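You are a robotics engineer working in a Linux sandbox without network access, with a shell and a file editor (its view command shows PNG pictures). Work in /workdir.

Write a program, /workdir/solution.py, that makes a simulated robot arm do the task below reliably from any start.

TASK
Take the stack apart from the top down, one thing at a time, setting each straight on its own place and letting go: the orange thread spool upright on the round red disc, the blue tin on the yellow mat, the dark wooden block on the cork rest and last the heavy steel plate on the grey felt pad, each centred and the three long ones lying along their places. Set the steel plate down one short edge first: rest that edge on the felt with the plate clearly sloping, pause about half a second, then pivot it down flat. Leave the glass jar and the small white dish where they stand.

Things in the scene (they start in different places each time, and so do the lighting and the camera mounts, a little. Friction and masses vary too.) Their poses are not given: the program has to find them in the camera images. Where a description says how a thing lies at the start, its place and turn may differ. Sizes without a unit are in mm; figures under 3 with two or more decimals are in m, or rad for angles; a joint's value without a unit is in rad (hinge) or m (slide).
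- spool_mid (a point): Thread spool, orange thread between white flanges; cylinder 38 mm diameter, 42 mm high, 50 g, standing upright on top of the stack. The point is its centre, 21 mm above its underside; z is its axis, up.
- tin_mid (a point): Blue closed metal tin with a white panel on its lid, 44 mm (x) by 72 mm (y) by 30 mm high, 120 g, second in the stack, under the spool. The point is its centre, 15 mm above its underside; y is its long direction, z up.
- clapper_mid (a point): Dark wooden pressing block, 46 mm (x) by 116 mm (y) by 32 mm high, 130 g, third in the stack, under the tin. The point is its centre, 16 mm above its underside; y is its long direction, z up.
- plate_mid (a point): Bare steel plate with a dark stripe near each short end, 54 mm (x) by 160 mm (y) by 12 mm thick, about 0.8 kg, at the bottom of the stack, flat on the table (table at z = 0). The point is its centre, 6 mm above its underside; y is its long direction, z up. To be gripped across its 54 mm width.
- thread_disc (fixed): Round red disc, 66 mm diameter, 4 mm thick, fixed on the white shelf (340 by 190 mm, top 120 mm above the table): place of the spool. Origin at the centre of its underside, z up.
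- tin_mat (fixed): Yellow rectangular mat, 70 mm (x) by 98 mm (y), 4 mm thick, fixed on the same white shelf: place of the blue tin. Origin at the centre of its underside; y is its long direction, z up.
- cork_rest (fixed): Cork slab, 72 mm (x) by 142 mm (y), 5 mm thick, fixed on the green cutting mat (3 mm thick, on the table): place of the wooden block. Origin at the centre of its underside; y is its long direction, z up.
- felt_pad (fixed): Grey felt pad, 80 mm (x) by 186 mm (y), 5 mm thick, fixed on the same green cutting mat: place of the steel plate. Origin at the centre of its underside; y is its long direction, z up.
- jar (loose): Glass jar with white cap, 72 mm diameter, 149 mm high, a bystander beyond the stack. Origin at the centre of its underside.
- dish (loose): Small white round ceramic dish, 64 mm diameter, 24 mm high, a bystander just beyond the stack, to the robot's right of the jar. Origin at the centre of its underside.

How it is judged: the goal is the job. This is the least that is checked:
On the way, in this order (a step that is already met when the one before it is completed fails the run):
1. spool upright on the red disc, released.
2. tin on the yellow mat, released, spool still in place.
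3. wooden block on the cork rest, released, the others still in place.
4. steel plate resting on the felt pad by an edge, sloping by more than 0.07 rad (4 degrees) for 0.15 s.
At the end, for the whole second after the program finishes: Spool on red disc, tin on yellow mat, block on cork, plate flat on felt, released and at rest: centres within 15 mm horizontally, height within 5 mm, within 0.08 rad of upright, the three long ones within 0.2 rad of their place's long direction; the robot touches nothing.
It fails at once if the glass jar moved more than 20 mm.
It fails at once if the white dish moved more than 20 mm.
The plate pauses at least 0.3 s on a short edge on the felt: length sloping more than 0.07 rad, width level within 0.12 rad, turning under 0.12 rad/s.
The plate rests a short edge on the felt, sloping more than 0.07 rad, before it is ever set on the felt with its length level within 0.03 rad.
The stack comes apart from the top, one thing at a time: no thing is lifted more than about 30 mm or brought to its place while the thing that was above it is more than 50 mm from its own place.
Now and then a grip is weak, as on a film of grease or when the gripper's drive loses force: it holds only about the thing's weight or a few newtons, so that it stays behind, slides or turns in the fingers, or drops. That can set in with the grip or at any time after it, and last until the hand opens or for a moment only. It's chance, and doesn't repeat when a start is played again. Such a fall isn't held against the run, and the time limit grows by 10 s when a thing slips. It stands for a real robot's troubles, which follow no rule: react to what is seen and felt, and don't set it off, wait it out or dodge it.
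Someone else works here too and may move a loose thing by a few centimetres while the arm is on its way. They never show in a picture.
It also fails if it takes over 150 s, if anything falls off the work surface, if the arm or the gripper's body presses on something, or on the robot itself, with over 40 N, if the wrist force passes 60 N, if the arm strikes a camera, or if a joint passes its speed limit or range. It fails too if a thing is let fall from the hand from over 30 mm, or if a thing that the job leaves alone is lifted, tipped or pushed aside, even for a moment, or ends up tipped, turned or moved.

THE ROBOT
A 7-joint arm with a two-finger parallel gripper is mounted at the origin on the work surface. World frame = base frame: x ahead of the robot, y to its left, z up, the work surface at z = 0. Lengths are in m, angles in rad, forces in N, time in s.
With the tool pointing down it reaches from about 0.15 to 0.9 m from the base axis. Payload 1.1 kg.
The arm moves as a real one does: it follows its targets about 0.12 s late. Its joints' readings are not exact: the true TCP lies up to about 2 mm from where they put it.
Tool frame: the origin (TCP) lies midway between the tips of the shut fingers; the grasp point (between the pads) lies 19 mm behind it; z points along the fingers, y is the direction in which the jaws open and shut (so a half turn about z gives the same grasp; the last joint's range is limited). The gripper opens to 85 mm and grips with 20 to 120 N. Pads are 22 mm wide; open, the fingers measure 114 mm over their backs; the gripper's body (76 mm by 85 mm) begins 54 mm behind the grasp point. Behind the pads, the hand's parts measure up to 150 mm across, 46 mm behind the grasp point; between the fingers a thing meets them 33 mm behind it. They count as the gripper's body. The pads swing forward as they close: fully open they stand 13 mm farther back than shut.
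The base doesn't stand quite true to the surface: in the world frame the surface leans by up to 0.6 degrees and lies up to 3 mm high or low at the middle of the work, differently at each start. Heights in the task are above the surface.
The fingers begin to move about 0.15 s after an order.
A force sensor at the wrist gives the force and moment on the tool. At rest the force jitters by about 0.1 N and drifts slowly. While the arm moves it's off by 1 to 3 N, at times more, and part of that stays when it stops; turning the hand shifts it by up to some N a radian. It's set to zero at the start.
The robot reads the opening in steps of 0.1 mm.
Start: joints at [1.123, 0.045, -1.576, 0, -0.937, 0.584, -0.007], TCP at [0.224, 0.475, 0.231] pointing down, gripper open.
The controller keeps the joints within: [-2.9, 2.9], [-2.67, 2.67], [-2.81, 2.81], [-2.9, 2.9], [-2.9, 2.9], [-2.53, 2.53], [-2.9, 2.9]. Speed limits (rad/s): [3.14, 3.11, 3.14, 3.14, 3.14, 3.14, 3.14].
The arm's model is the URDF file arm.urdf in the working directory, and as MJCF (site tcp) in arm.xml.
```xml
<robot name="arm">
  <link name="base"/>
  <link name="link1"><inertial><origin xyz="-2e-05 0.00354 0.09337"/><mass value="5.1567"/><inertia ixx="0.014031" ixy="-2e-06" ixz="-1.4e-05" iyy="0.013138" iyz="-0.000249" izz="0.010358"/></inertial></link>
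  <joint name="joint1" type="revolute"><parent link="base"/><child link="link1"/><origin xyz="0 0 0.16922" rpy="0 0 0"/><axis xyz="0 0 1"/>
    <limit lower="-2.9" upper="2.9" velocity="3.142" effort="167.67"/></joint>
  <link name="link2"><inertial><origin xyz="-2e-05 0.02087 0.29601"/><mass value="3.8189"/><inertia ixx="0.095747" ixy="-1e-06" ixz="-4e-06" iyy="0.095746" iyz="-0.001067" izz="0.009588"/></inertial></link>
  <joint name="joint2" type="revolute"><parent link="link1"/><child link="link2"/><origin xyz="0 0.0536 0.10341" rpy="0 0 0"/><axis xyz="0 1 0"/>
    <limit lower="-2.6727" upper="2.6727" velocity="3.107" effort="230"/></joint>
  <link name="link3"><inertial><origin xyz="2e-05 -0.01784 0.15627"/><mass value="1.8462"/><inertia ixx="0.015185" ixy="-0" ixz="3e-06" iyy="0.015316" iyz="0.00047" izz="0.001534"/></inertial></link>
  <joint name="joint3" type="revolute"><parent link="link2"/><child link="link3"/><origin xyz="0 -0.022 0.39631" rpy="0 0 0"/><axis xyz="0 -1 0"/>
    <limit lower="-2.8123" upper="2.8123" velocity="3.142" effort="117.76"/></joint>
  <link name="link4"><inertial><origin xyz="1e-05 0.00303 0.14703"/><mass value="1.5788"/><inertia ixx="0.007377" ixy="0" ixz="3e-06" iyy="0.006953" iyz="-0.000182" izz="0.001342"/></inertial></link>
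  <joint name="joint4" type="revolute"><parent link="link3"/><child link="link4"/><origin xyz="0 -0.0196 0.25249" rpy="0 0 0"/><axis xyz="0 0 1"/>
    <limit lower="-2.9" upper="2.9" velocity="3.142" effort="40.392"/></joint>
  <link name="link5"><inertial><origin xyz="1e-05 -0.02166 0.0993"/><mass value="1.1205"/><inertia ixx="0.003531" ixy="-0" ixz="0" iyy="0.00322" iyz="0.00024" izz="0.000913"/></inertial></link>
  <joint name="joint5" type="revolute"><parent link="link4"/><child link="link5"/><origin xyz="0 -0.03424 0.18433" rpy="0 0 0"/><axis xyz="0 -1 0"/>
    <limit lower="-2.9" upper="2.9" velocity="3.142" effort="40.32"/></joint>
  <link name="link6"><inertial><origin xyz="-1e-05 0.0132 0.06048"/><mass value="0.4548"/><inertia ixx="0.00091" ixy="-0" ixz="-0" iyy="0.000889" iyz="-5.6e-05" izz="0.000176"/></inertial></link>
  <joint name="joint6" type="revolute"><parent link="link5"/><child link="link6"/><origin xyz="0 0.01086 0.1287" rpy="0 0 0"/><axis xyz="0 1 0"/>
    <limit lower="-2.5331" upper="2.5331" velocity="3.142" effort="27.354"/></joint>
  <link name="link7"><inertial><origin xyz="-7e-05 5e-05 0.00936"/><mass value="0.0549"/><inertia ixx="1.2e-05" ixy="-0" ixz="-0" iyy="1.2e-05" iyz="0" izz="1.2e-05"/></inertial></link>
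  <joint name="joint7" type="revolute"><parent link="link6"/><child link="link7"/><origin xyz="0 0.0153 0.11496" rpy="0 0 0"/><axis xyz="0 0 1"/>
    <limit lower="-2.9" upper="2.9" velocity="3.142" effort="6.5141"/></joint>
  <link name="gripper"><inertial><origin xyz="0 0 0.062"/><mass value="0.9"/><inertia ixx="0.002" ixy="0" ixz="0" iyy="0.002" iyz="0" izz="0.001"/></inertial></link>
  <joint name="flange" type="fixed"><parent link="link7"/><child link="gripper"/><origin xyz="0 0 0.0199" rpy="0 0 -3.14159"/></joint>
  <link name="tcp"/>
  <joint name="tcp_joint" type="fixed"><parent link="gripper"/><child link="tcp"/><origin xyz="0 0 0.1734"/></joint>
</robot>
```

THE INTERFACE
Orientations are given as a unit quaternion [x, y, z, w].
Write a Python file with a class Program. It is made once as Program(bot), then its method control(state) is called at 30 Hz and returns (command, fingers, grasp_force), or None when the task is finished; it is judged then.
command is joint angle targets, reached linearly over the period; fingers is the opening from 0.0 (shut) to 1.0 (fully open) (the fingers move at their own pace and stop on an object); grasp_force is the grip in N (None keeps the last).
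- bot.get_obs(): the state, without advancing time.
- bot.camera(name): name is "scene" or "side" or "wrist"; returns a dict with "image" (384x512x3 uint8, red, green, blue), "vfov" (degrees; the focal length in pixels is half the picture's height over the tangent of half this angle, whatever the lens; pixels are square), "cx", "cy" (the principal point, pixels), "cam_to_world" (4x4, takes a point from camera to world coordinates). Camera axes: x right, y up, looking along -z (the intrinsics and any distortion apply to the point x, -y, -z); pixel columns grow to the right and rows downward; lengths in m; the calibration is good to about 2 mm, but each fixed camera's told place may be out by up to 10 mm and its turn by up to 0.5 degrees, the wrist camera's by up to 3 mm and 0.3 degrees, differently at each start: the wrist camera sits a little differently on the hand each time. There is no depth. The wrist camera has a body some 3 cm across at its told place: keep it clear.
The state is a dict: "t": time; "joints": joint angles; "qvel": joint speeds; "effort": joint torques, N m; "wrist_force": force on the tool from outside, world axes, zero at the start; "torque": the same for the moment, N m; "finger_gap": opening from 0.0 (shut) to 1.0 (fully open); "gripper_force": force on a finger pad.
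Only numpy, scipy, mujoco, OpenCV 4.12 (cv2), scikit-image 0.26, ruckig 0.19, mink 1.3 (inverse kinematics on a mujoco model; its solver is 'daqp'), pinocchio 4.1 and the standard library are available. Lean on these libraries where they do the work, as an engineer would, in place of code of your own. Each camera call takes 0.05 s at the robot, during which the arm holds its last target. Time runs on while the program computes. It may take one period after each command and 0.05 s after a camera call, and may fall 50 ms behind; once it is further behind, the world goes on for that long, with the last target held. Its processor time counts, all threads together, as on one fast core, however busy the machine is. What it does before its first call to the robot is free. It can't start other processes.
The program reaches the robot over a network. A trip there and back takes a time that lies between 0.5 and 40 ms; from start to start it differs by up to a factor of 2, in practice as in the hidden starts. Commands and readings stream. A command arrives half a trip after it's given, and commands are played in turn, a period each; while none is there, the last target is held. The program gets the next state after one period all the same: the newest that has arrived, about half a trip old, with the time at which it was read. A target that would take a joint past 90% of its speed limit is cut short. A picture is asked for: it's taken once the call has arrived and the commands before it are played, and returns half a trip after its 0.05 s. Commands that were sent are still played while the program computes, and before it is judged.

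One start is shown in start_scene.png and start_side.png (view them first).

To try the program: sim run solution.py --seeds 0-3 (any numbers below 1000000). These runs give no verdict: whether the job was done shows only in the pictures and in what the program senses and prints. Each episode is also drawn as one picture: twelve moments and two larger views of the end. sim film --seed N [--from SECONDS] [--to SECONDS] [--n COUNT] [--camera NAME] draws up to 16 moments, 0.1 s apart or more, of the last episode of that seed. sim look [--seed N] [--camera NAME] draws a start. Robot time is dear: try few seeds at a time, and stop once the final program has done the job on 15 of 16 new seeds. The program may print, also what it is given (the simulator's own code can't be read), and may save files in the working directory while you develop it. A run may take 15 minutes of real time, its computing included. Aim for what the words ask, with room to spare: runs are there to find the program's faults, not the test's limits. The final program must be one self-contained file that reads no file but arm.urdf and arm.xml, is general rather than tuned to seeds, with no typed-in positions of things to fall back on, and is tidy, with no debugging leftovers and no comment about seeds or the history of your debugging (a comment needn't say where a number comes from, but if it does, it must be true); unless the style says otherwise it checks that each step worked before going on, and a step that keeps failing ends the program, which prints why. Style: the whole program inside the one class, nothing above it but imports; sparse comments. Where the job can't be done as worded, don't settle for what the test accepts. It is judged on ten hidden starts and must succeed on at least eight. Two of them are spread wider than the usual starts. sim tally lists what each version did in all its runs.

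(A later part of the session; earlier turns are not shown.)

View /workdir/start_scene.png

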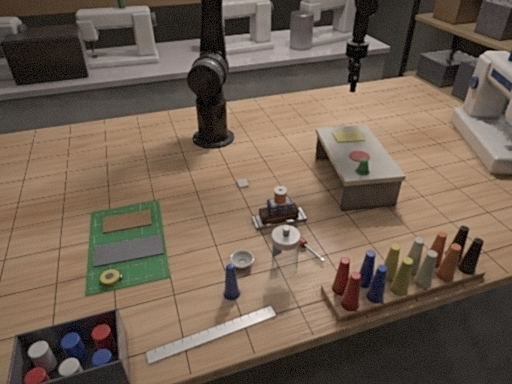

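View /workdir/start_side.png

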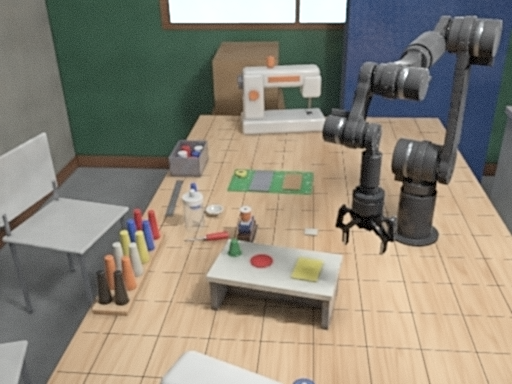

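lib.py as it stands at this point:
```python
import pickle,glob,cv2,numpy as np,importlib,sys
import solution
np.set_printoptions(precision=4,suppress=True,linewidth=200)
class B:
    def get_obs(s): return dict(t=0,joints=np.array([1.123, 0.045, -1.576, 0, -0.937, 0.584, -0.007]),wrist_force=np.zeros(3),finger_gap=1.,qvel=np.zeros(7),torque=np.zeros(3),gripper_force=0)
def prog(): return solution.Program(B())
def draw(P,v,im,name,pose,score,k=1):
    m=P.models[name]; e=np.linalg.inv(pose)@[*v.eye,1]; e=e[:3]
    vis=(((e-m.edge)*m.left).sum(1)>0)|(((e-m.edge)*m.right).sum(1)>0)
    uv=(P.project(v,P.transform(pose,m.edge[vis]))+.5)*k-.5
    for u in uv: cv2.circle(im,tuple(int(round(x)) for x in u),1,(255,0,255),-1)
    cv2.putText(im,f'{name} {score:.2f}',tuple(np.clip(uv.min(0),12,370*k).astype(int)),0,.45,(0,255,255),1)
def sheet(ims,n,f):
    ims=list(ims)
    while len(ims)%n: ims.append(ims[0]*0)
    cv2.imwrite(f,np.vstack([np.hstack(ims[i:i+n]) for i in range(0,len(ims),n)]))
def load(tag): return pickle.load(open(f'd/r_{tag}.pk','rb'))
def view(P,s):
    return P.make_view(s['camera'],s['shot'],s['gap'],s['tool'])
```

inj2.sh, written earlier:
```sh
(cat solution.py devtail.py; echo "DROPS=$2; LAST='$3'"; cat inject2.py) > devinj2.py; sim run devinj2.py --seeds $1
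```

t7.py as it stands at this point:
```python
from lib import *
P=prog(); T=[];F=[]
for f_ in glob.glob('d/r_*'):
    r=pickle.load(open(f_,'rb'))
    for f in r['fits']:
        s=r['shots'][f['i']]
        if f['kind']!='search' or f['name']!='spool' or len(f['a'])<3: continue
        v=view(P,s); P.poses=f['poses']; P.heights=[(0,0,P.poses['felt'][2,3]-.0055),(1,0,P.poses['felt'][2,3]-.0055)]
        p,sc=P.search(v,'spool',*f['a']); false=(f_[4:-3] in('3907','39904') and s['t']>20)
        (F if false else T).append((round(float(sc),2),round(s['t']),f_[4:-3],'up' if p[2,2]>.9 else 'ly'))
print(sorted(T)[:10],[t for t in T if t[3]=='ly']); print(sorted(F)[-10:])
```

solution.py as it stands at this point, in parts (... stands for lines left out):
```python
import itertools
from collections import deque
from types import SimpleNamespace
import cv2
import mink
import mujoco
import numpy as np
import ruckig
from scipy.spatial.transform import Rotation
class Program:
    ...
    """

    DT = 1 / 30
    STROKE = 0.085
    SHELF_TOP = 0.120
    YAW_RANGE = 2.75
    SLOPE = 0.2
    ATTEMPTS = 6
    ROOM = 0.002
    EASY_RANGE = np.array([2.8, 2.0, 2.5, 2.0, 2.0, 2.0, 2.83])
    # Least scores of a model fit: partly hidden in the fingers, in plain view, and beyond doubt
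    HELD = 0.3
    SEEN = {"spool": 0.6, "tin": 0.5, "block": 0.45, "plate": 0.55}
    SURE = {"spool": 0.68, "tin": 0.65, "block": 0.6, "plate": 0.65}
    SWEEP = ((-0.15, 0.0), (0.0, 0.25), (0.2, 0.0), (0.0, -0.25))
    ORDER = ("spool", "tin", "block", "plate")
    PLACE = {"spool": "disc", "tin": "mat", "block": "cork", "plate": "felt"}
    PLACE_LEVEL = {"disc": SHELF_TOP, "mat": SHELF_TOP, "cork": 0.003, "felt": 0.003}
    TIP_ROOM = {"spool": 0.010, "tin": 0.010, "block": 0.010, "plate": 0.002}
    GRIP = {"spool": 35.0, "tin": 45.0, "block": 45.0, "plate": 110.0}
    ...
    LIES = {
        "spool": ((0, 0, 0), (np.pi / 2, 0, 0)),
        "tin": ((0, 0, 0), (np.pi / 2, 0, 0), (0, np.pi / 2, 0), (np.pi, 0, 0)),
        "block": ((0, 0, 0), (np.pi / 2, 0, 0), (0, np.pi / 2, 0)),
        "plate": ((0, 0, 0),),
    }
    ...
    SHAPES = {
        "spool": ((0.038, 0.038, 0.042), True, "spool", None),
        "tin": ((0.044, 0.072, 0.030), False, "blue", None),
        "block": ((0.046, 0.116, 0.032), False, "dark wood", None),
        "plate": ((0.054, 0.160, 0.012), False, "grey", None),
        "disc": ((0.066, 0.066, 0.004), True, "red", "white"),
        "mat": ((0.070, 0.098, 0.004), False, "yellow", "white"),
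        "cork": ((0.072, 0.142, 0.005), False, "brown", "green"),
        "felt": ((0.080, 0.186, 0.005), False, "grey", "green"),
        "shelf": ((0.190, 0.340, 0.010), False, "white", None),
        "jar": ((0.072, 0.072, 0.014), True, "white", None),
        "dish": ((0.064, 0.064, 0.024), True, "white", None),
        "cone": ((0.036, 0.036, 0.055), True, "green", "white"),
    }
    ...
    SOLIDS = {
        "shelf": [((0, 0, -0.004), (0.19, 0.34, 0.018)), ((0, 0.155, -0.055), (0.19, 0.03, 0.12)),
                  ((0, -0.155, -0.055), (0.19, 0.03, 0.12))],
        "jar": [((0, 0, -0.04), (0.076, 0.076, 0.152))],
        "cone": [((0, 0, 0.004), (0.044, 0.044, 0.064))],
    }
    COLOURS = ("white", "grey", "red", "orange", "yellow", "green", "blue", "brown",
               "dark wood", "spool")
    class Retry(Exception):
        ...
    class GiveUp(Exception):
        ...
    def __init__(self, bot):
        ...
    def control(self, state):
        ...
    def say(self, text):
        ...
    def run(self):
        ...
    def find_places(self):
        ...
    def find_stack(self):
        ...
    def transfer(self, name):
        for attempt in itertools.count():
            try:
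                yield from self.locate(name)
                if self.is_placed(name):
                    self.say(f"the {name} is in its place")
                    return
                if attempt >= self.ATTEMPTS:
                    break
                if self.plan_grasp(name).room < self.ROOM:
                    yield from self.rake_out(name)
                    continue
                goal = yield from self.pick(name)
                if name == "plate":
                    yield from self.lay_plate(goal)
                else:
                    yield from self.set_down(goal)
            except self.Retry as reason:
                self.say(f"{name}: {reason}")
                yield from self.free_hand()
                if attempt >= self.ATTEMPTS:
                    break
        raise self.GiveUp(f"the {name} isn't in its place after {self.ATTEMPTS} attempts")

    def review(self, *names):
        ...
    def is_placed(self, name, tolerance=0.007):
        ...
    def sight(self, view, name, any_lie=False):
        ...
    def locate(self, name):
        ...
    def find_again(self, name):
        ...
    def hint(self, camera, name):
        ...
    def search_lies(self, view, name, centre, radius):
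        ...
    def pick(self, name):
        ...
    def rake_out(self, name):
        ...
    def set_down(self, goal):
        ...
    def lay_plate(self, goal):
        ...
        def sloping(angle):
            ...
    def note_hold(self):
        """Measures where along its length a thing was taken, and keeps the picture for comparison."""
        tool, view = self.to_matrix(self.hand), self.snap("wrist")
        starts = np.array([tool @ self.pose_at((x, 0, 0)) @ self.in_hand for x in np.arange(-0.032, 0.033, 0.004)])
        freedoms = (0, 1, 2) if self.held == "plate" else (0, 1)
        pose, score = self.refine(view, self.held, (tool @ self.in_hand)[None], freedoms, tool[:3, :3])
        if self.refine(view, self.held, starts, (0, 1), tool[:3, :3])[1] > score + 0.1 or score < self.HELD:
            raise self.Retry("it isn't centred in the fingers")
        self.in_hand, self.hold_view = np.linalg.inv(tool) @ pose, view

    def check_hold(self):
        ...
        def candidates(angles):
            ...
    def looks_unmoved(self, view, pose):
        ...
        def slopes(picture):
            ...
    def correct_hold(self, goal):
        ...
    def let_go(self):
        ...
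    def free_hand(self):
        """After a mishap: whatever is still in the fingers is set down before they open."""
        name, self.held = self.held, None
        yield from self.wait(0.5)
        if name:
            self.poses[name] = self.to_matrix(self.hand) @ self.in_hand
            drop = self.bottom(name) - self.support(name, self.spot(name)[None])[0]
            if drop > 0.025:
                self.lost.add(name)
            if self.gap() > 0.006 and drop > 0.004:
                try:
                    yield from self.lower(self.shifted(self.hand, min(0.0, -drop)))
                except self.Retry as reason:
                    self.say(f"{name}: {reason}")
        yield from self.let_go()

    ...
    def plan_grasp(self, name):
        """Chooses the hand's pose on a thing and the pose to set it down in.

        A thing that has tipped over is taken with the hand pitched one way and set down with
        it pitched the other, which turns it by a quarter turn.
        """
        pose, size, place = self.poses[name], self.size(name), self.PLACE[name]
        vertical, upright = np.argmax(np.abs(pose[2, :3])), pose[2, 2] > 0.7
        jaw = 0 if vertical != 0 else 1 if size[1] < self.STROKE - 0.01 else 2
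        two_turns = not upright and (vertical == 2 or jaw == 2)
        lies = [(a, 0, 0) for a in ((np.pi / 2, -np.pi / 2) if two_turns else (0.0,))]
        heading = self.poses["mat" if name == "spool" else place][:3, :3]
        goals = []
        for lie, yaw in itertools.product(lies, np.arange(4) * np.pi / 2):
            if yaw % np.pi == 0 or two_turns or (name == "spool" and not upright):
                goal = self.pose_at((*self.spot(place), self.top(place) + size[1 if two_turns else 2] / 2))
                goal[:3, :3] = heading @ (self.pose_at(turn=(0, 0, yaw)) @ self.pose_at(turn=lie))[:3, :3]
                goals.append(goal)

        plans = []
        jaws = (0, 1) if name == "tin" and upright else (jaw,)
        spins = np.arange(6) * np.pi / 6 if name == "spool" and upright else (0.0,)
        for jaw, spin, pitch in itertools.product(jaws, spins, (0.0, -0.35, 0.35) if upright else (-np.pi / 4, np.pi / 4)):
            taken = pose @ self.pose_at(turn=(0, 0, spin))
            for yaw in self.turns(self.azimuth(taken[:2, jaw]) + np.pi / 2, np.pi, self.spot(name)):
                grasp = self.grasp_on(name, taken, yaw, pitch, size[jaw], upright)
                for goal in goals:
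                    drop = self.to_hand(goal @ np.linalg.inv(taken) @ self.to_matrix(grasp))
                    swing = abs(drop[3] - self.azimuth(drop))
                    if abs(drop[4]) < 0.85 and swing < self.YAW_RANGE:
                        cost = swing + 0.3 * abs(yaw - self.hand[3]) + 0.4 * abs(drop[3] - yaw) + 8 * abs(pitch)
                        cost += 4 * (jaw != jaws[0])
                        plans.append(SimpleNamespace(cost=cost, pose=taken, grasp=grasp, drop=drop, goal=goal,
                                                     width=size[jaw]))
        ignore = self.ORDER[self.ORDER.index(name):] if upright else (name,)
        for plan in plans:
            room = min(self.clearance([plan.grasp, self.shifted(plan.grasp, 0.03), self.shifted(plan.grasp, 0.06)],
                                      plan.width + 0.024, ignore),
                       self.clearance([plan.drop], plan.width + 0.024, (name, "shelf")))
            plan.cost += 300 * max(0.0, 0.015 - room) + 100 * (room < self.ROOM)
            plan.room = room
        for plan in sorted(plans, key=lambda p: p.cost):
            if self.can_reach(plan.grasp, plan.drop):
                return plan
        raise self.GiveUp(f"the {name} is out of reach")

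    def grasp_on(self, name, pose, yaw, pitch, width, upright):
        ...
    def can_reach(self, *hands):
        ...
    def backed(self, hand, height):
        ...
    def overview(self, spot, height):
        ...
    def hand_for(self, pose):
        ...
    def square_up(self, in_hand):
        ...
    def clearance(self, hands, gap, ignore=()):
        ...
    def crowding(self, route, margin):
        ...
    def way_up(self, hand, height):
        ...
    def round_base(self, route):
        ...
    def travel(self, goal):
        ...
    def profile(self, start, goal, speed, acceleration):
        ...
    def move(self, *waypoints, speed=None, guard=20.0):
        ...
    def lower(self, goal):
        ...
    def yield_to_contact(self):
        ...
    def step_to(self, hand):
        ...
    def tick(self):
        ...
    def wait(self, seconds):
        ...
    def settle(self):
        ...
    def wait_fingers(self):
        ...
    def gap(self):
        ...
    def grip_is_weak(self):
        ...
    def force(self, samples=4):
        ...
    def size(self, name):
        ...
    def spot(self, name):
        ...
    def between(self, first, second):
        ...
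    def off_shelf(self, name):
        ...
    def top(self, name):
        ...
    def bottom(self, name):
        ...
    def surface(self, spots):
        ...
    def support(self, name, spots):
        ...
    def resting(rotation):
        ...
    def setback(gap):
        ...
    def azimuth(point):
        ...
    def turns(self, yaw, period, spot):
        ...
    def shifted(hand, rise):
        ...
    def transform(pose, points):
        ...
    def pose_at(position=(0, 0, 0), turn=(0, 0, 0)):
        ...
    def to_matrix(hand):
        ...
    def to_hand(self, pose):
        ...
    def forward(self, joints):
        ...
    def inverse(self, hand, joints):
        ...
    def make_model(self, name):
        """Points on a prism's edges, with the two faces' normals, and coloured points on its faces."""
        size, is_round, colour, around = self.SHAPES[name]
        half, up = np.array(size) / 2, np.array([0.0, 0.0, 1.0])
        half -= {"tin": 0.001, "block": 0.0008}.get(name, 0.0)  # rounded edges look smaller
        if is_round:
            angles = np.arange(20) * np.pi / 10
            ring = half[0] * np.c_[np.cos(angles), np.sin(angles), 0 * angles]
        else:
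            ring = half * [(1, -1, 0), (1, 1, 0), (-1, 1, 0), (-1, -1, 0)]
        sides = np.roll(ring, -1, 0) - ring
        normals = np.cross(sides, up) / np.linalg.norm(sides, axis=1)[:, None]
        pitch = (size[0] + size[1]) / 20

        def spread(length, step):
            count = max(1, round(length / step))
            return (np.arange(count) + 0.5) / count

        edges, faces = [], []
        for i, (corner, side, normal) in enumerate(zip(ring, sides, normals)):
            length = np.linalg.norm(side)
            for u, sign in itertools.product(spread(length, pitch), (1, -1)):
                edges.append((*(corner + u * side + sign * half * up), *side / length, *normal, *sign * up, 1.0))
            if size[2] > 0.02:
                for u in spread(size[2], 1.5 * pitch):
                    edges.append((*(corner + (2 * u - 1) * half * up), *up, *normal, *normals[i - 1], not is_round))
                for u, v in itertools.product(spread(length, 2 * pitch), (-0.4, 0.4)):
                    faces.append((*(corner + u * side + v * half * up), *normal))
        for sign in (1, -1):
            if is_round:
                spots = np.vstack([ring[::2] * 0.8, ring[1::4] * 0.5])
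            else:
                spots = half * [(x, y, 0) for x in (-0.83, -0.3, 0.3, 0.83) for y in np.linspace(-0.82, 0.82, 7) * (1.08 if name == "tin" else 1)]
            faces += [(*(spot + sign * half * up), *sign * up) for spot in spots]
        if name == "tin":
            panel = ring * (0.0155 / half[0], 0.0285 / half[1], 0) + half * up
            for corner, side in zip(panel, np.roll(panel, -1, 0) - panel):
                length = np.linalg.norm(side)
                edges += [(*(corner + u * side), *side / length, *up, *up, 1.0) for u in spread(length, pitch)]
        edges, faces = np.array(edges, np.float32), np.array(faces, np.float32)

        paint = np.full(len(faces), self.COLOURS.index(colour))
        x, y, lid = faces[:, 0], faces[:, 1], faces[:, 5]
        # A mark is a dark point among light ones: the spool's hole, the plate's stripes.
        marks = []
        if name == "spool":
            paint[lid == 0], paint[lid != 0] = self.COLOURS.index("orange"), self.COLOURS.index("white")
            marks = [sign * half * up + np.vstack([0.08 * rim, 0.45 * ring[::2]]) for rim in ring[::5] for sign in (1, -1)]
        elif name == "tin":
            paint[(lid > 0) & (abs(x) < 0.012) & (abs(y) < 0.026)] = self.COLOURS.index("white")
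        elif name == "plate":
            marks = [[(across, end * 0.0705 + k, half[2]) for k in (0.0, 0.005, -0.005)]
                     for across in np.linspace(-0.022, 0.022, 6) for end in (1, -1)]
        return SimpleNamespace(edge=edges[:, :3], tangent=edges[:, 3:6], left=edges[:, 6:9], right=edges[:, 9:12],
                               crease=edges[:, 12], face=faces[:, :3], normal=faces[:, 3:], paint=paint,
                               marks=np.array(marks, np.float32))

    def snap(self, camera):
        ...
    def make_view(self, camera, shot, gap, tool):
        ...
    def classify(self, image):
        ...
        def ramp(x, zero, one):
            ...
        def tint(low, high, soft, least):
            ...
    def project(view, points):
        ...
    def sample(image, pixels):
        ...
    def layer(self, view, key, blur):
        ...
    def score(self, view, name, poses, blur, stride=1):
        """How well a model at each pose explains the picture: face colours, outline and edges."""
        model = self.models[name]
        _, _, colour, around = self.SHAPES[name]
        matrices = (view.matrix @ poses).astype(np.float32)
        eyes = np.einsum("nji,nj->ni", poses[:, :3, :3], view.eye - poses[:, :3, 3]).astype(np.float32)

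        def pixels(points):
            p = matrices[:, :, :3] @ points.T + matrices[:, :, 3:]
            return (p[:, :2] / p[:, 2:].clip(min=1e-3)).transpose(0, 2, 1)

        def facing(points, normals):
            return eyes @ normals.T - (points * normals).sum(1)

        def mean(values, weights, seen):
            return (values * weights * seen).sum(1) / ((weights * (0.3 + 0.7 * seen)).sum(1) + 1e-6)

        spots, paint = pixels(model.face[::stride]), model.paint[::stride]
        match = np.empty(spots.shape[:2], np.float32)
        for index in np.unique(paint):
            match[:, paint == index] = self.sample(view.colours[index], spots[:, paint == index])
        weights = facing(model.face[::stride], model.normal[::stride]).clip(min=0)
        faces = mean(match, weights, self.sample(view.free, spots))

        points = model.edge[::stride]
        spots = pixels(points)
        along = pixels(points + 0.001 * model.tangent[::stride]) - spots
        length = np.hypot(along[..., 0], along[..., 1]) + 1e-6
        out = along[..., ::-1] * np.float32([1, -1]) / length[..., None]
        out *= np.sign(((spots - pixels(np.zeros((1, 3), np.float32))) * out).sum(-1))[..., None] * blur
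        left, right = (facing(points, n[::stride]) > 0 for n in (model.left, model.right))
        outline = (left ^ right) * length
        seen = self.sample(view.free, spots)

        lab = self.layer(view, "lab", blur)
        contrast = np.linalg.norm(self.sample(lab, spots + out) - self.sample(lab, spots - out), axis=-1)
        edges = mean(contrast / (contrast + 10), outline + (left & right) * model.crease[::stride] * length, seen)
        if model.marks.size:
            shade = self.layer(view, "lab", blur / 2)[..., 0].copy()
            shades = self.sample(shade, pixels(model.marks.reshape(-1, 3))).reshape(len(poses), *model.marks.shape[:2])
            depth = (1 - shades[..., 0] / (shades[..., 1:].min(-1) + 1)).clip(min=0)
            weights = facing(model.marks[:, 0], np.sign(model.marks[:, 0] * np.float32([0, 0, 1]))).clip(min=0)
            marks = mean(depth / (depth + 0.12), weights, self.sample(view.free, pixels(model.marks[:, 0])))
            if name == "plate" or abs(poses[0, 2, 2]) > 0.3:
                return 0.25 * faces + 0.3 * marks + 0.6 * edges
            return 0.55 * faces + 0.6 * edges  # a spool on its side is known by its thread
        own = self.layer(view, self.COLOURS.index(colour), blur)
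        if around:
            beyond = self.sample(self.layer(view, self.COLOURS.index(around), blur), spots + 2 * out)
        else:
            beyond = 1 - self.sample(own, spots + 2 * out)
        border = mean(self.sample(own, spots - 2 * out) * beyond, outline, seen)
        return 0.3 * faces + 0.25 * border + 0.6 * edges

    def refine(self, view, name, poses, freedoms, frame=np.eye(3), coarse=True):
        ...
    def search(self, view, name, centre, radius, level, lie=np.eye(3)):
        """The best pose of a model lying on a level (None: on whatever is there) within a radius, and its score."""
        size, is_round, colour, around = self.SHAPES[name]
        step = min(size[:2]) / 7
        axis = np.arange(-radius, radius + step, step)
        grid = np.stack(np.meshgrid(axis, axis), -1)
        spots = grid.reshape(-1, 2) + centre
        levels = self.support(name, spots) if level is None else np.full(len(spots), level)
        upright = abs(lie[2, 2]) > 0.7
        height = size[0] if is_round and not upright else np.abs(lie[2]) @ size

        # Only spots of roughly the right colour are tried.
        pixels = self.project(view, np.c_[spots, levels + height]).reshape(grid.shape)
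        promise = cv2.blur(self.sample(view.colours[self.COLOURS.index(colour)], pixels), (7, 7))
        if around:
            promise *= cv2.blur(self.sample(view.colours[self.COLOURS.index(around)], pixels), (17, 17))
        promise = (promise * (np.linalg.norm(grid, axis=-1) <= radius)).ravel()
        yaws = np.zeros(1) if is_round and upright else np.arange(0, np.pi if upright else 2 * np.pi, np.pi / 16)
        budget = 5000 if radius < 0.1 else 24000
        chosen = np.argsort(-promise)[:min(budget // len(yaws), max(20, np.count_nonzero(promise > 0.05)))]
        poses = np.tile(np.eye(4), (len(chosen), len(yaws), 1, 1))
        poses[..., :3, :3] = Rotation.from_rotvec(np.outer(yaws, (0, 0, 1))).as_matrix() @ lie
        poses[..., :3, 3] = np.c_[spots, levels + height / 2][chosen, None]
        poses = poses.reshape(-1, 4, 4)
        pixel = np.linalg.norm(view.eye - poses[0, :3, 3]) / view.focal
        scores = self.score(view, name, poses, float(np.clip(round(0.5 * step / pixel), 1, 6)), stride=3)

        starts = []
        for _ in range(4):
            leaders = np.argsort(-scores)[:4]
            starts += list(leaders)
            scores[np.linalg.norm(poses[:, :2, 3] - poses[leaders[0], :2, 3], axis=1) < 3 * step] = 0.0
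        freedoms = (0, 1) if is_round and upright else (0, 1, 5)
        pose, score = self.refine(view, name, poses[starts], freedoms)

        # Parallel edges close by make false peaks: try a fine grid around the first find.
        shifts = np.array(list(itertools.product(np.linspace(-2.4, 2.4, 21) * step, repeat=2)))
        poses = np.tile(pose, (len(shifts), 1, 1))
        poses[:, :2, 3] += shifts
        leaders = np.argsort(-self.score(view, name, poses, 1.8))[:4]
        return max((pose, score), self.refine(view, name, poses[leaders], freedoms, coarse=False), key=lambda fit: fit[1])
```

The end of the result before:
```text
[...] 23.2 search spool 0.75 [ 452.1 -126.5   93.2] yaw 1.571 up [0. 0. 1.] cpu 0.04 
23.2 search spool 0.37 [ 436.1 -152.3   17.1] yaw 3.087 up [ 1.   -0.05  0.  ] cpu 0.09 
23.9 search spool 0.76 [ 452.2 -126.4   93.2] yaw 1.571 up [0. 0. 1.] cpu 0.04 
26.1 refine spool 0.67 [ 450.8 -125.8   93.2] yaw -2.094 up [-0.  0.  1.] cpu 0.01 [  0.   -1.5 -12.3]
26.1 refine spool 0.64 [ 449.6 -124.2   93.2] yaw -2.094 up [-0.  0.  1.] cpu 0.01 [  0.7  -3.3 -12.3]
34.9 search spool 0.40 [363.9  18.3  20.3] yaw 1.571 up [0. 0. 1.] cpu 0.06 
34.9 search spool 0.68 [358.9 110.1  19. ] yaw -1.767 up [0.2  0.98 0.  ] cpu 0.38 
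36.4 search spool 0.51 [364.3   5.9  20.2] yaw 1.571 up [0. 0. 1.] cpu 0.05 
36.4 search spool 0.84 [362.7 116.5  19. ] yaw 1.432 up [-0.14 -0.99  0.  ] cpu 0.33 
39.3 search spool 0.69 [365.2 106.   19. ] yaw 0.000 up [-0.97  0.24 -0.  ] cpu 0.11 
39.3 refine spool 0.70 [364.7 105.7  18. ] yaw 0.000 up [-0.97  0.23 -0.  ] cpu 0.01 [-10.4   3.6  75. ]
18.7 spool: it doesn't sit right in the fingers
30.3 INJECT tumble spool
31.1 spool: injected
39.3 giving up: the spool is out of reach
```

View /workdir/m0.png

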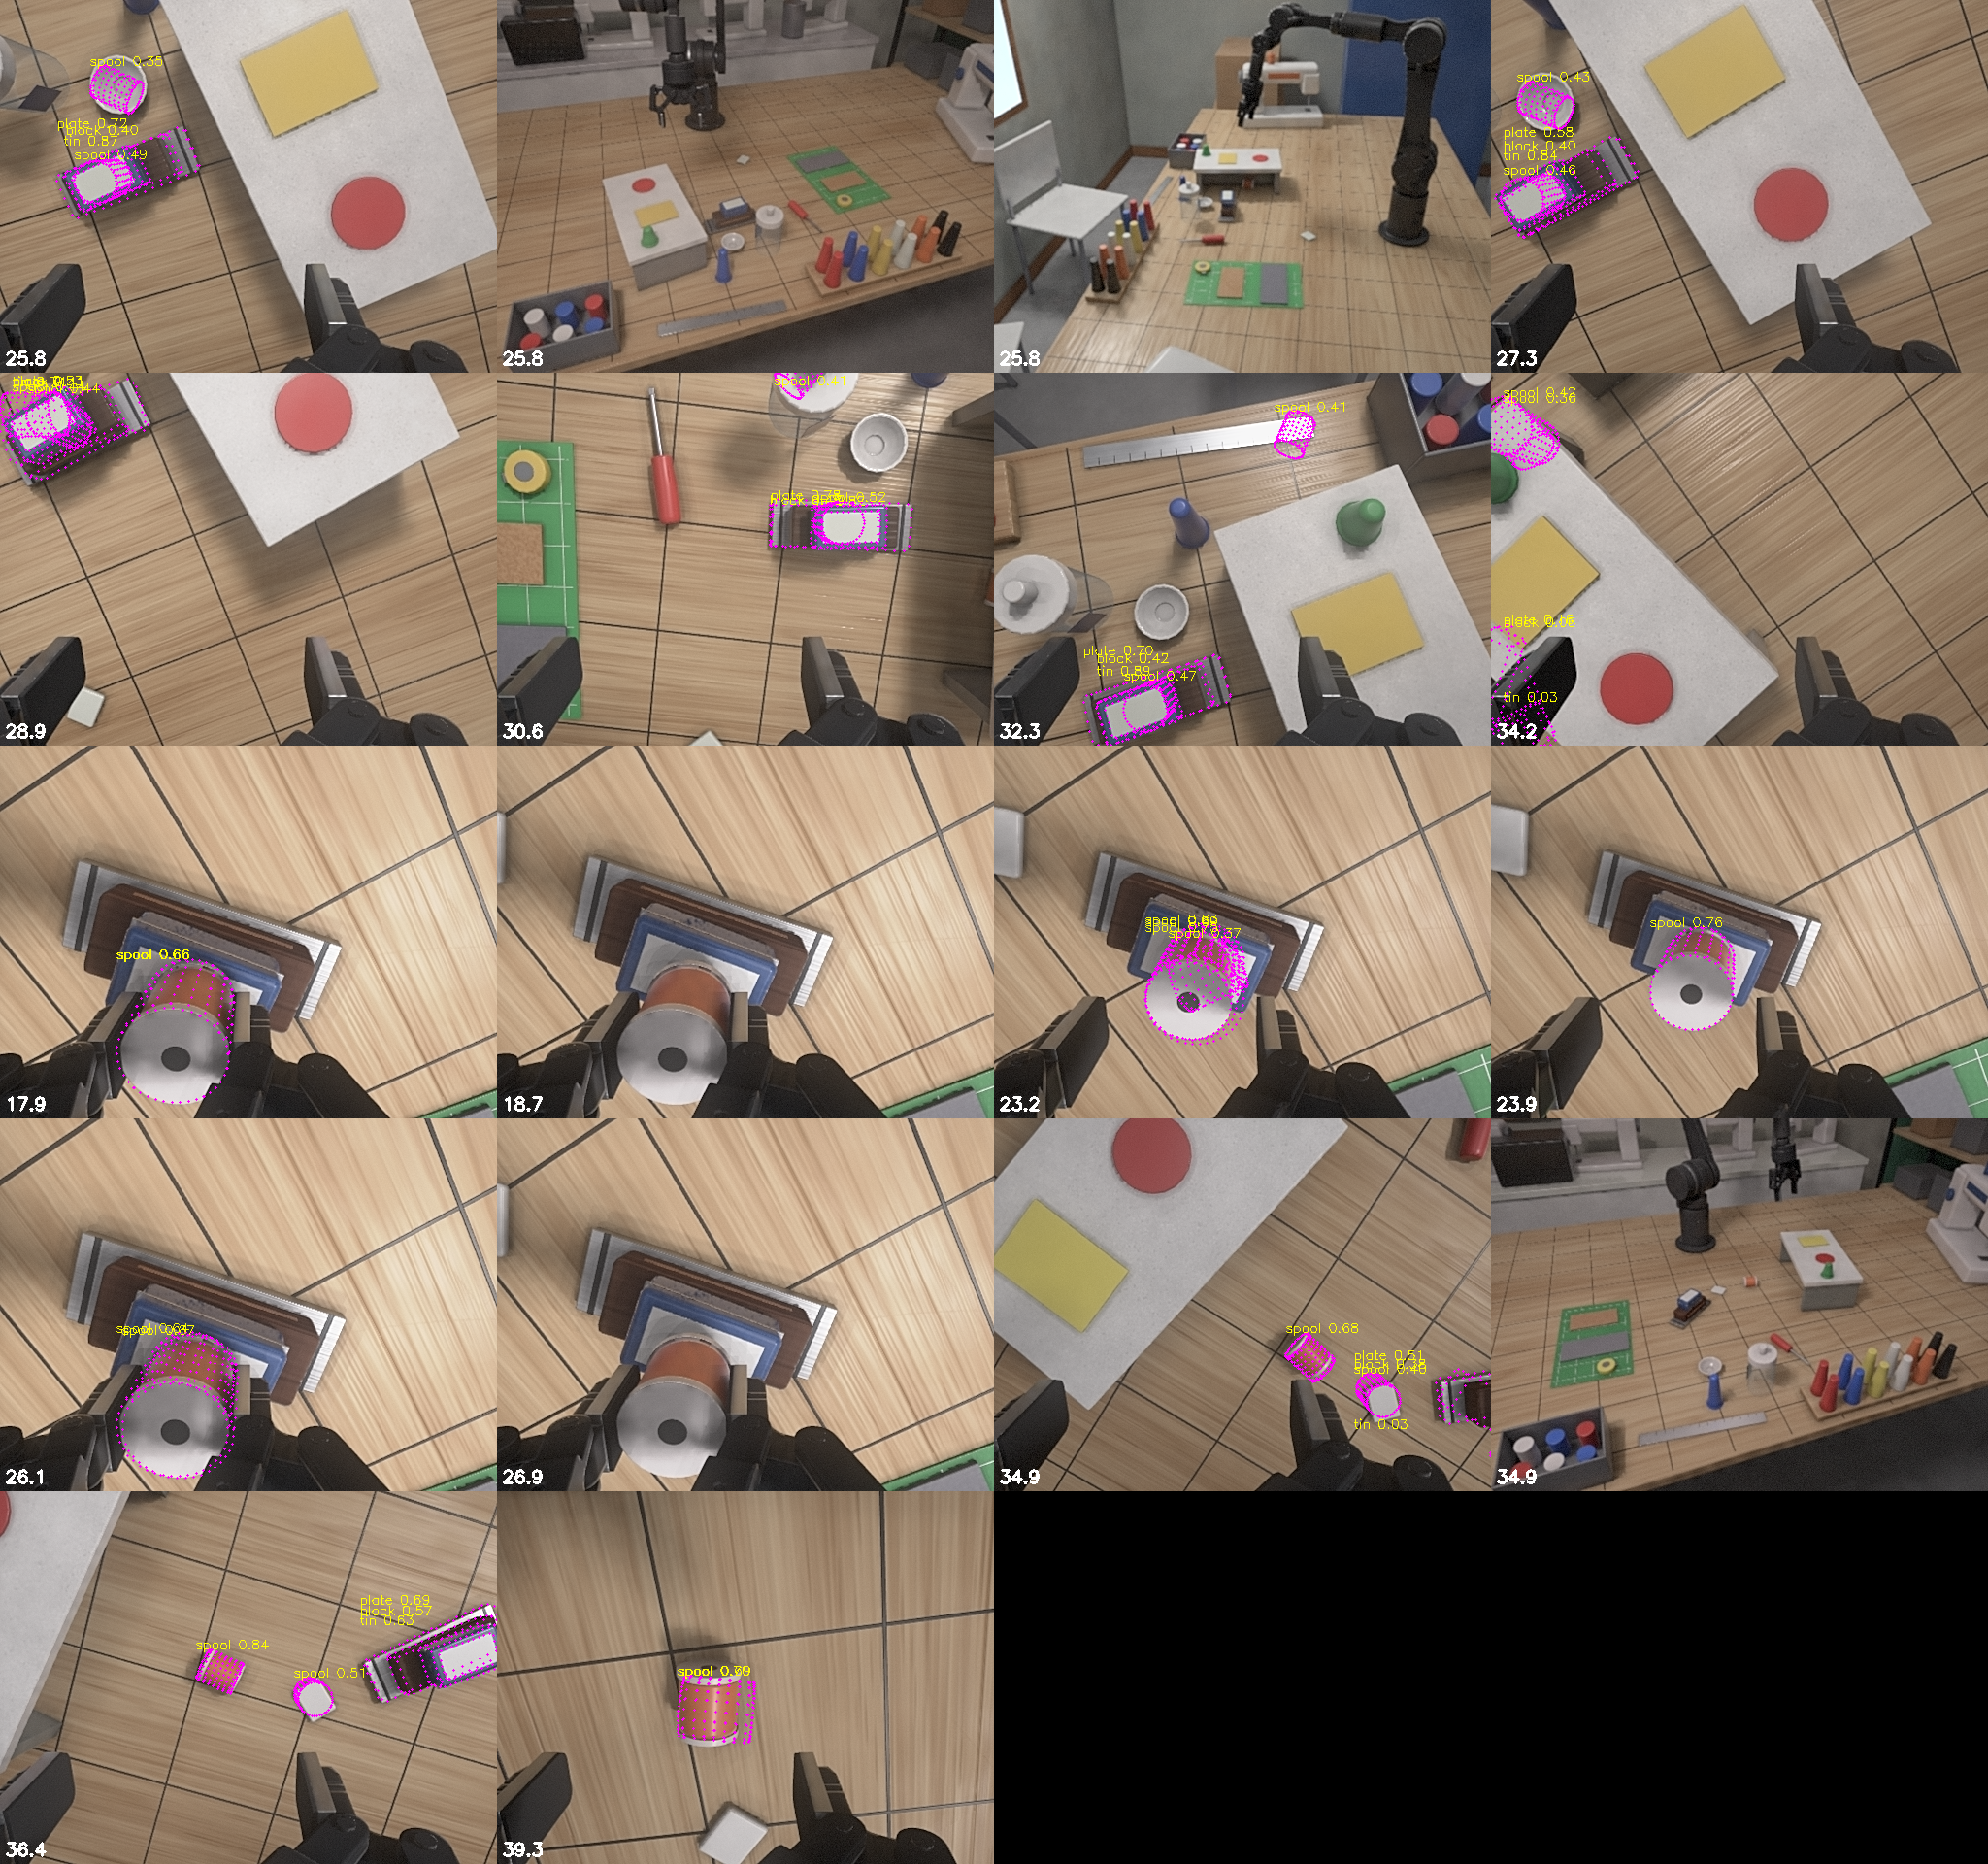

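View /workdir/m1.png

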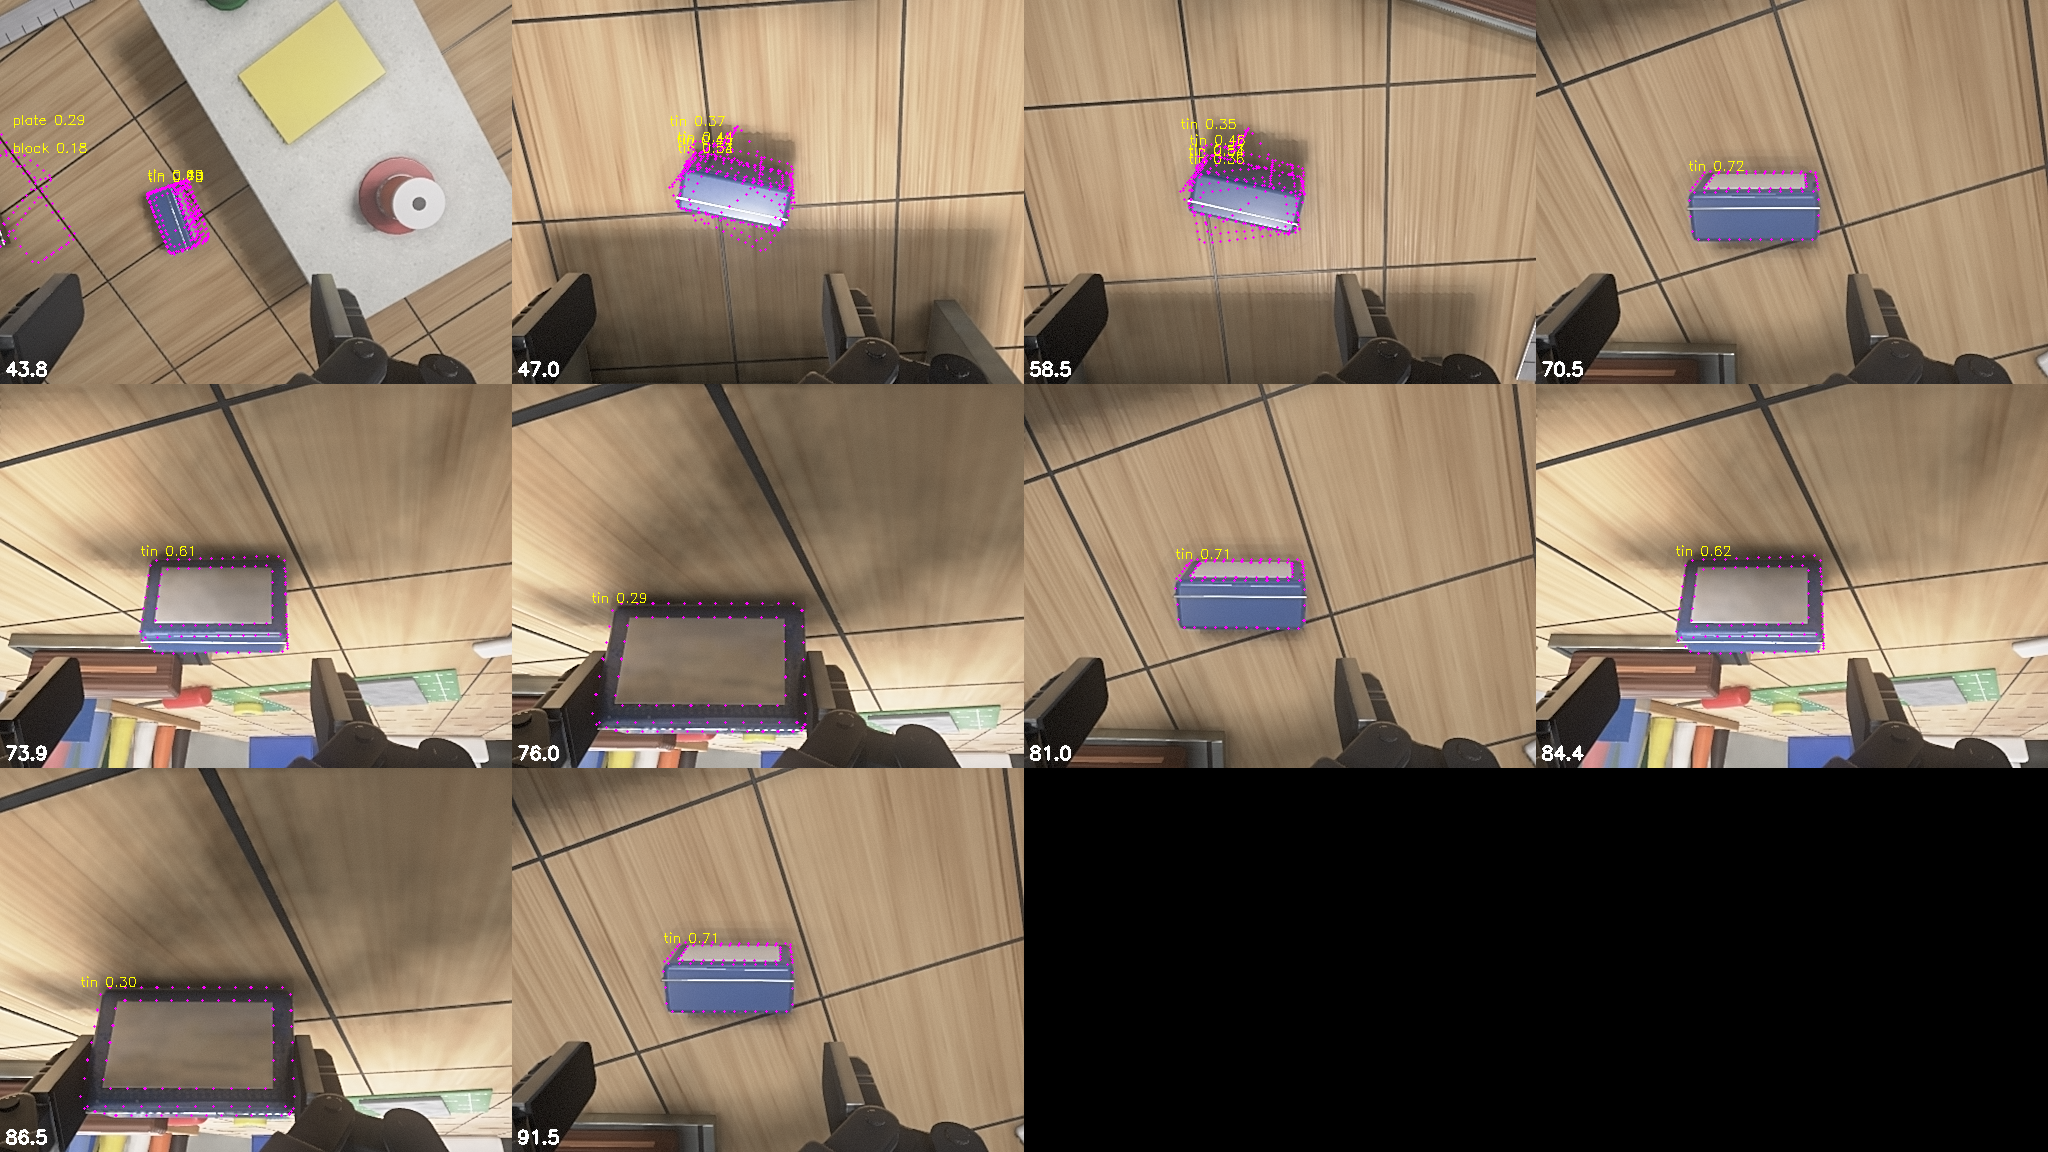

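```bash
cd /workdir; python - <<'E'
s=open('solution.py').read()
def rep(a,b):
    global s
    assert s.count(a)==1,(a,s.count(a)); s=s.replace(a,b)
rep("> score + 0.1 or score < self.HELD:","> score + 0.1:")
rep("HELD = 0.3","HELD = 0.22")
rep("ATTEMPTS = 6","ATTEMPTS = 8")
rep('''                for u, v in itertools.product(spread(length, 2 * pitch), (-0.4, 0.4)):''','''                bands = (-0.92, -0.6, 0.0, 0.6, 0.92) if name == "spool" else (-0.4, 0.4)
                for u, v in itertools.product(spread(length, 2 * pitch), bands):''')
rep('''            paint[lid == 0], paint[lid != 0] = self.COLOURS.index("orange"), self.COLOURS.index("white")
''','''            paint[:] = np.where(abs(z) < 0.017, self.COLOURS.index("orange"), self.COLOURS.index("white"))
''')
rep("x, y, lid = faces[:, 0], faces[:, 1], faces[:, 5]","x, y, z, _, _, lid = faces.T")
rep('''        faces = mean(match, weights, self.sample(view.free, spots))
''','''        seen = self.sample(view.free, spots)
        faces = mean(match, weights, seen)
        thread, flanges = (mean(match, weights * (paint == self.COLOURS.index(c)), seen) for c in ("orange", "white"))
''')
rep("return 0.55 * faces + 0.6 * edges  # a spool on its side is known by its thread","return thread * (0.35 + 0.3 * flanges) + 0.6 * edges  # a spool on its side")
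rep('''                    self.say(f"{name}: {reason}")
        yield from self.let_go()''','''                    self.say(f"{name}: {reason}")
            self.poses[name][2, 3] -= drop
        yield from self.let_go()''')
rep('''        spins = np.arange(6) * np.pi / 6 if name == "spool" and upright else (0.0,)
''','''        # Turns of the thing that leave it looking the same
        twins = [(0, 0, 0)]
        if name == "spool" and upright:
            twins = [(0, 0, a) for a in np.arange(6) * np.pi / 6]
        elif name in ("spool", "block") and vertical == 1:
            twins.append((0, np.pi, 0))
''')
rep("for jaw, spin, pitch in itertools.product(jaws, spins,","for jaw, twin, pitch in itertools.product(jaws, twins,")
rep("taken = pose @ self.pose_at(turn=(0, 0, spin))","taken = pose @ self.pose_at(turn=twin)")
open('solution.py','w').write(s)
E
sed -i "s/false=(f_\[4:-3\] in('3907','39904')/false=(f_[4:-3] in('3907','39904','26955')/; s/if p\[2,2\]>.9 else 'ly'/if p[2,2]>.9 else 'ly%.1f'%np.arctan2(p[1,2],p[0,2])/; s/t\[3\]=='ly'/t[3][0]=='l'/" t7.py; python t7.py
python - <<'E'
import sys; sys.path.insert(0,'/workdir')
from lib import *
# reachability of righting a lying spool over the work area
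r=load('12231'); P=prog(); P.poses={k:v.copy() for k,v in [f for f in r['fits'] if 'poses' in f][-1]['poses'].items()}; P.heights=[(0,0,0),(1,0,0)]
for k in ('tin','block','plate','jar','dish'): P.poses[k][:2,3]+=5
for x,y in ((.3,0),(.4,.1),(.5,0),(.65,0),(.1,-.3),(-.1,.3)):
    row=[]
    for a in np.arange(0,np.pi,np.pi/6):
        P.hand=np.array([x,y,.1,np.arctan2(y,x),0]); P.q=np.array([np.arctan2(y,x),0,-1.9,0,-.7,.55,0])
        for i in range(10): P.q=P.inverse(P.hand,P.q)
        P.poses['spool']=P.pose_at((x,y,.019),(0,0,a))@P.pose_at(turn=(np.pi/2,0,0))
        try: p=P.plan_grasp('spool'); row.append('%.3f'%p.room)
        except P.GiveUp: row.append('  X  ')
    print(x,y,row)
E
```

```text
[(0.24, 35, '12231', 'ly2.5'), (0.33, 31, '13444', 'up'), (0.36, 23, '12231', 'ly-0.9'), (0.36, 35, '12231', 'up'), (0.49, 36, '12231', 'up'), (0.5, 11, '33719', 'up'), (0.6, 23, '12231', 'up'), (0.74, 23, '12231', 'up'), (0.74, 25, '23366', 'up'), (0.74, 25, '33412', 'up')] [(0.87, 31, '13444', 'ly3.1'), (0.91, 34, '13444', 'ly3.1'), (0.84, 37, '13444', 'ly-0.1'), (0.36, 23, '12231', 'ly-0.9'), (0.24, 35, '12231', 'ly2.5'), (0.98, 36, '12231', 'ly1.4'), (0.81, 39, '12231', 'ly-1.8')]
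[(0.5, 31, '26955', 'up'), (0.5, 50, '39904', 'up'), (0.5, 54, '39904', 'up'), (0.51, 36, '39904', 'up'), (0.51, 36, '39904', 'up'), (0.52, 38, '39904', 'up'), (0.52, 38, '39904', 'up'), (0.53, 31, '39904', 'up'), (0.54, 52, '39904', 'up'), (0.57, 49, '39904', 'up')]
0.3 0 ['0.036', '0.067', '0.067', '0.067', '0.067', '0.067']
0.4 0.1 ['0.036', '0.067', '0.067', '0.059', '0.015', '-0.017']
0.5 0 ['0.036', '0.067', '0.067', '0.067', '0.067', '0.036']
0.65 0 ['0.036', '0.067', '0.067', '0.067', '0.067', '0.036']
0.1 -0.3 ['0.067', '0.067', '0.067', '0.067', '0.067', '0.036']
-0.1 0.3 ['0.067', '0.067', '0.067', '0.067', '0.067', '0.067']
```

```bash
cd /workdir; python - <<'E'
s=open('solution.py').read()
def rep(a,b):
    global s
    assert s.count(a)==1,(a,s.count(a)); s=s.replace(a,b)
rep('''        height = size[0] if is_round and not upright else np.abs(lie[2]) @ size
''','''        height = np.abs(lie[2]) @ size
        if name == "spool" and not upright:
            colour = "orange"
''')
open('solution.py','w').write(s)
E
python t7.py | cut -c1-700; sh inj2.sh 15 "dict(spool=0,tin=0)" tin;  sh inj2.sh 16 "dict(tin=1.57,block=1.57)" block
```

```text
[(0.3, 23, '12231', 'ly2.9'), (0.33, 31, '13444', 'up'), (0.36, 35, '12231', 'up'), (0.49, 36, '12231', 'up'), (0.5, 11, '33719', 'up'), (0.6, 23, '12231', 'up'), (0.69, 35, '12231', 'ly-1.8'), (0.74, 23, '12231', 'up'), (0.74, 25, '23366', 'up'), (0.74, 25, '33412', 'up')] [(0.87, 31, '13444', 'ly3.1'), (0.91, 34, '13444', 'ly3.1'), (0.84, 37, '13444', 'ly-0.1'), (0.3, 23, '12231', 'ly2.9'), (0.69, 35, '12231', 'ly-1.8'), (0.98, 36, '12231', 'ly1.4'), (0.81, 39, '12231', 'ly-1.8')]
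[(0.5, 31, '26955', 'up'), (0.5, 50, '39904', 'up'), (0.5, 54, '39904', 'up'), (0.51, 36, '39904', 'up'), (0.51, 36, '39904', 'up'), (0.52, 38, '39904', 'up'), (0.52, 38, '39904', 'up'), (0.53, 31, '39904', 'up'), (0.54, 52, '39904', 'up'), (0.57, 49, '39904', 'up')]
seed 15: stopped at 150.01 s: out of time (150.01 s, 9.8 s of it while the program computed)
  peaks (forces smoothed over 0.04 s; joint_speed as a share of its limit): {'wrist_N': 9.8, 'joint_speed': 0.63}
  printed:
    tag 12231
    [ 22.1 s] INJECT tumble spool
    [ 22.9 s] spool: injected
    [ 40.3 s] hold spool (0.38, 10) slid 3.8 turn 0.00
    [ 71.5 s] spool: no steady sight of it
    [103.0 s] spool: no steady sight of it
    [125.4 s] spool: no steady sight of it
    [148.0 s] spool: no steady sight of it
seed 15 drawn, picture: /workdir/pics/film_34_15.png
1 run
seed 16: ran (124.3 s, 2.01 s of it while the program computed)
  peaks (forces smoothed over 0.04 s; joint_speed as a share of its limit): {'wrist_N': 14.59, 'joint_speed': 0.62}
  printed:
    tag 39686
    [ 25.2 s] the spool is in its place
    [ 34.2 s] INJECT tumble tin
    [ 35.0 s] tin: injected
    [ 41.8 s] drawing the tin away from the shelf
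    [ 53.2 s] drawing the tin away from the shelf
    [ 81.8 s] the tin is in its place
    [ 93.4 s] INJECT tumble block
    [ 94.2 s] block: injected
    [102.3 s] drawing the block away from the shelf
    [122.8 s] the block is in its place
    [122.8 s] giving up: test over
seed 16 drawn, picture: /workdir/pics/film_35_16.png
1 run
```

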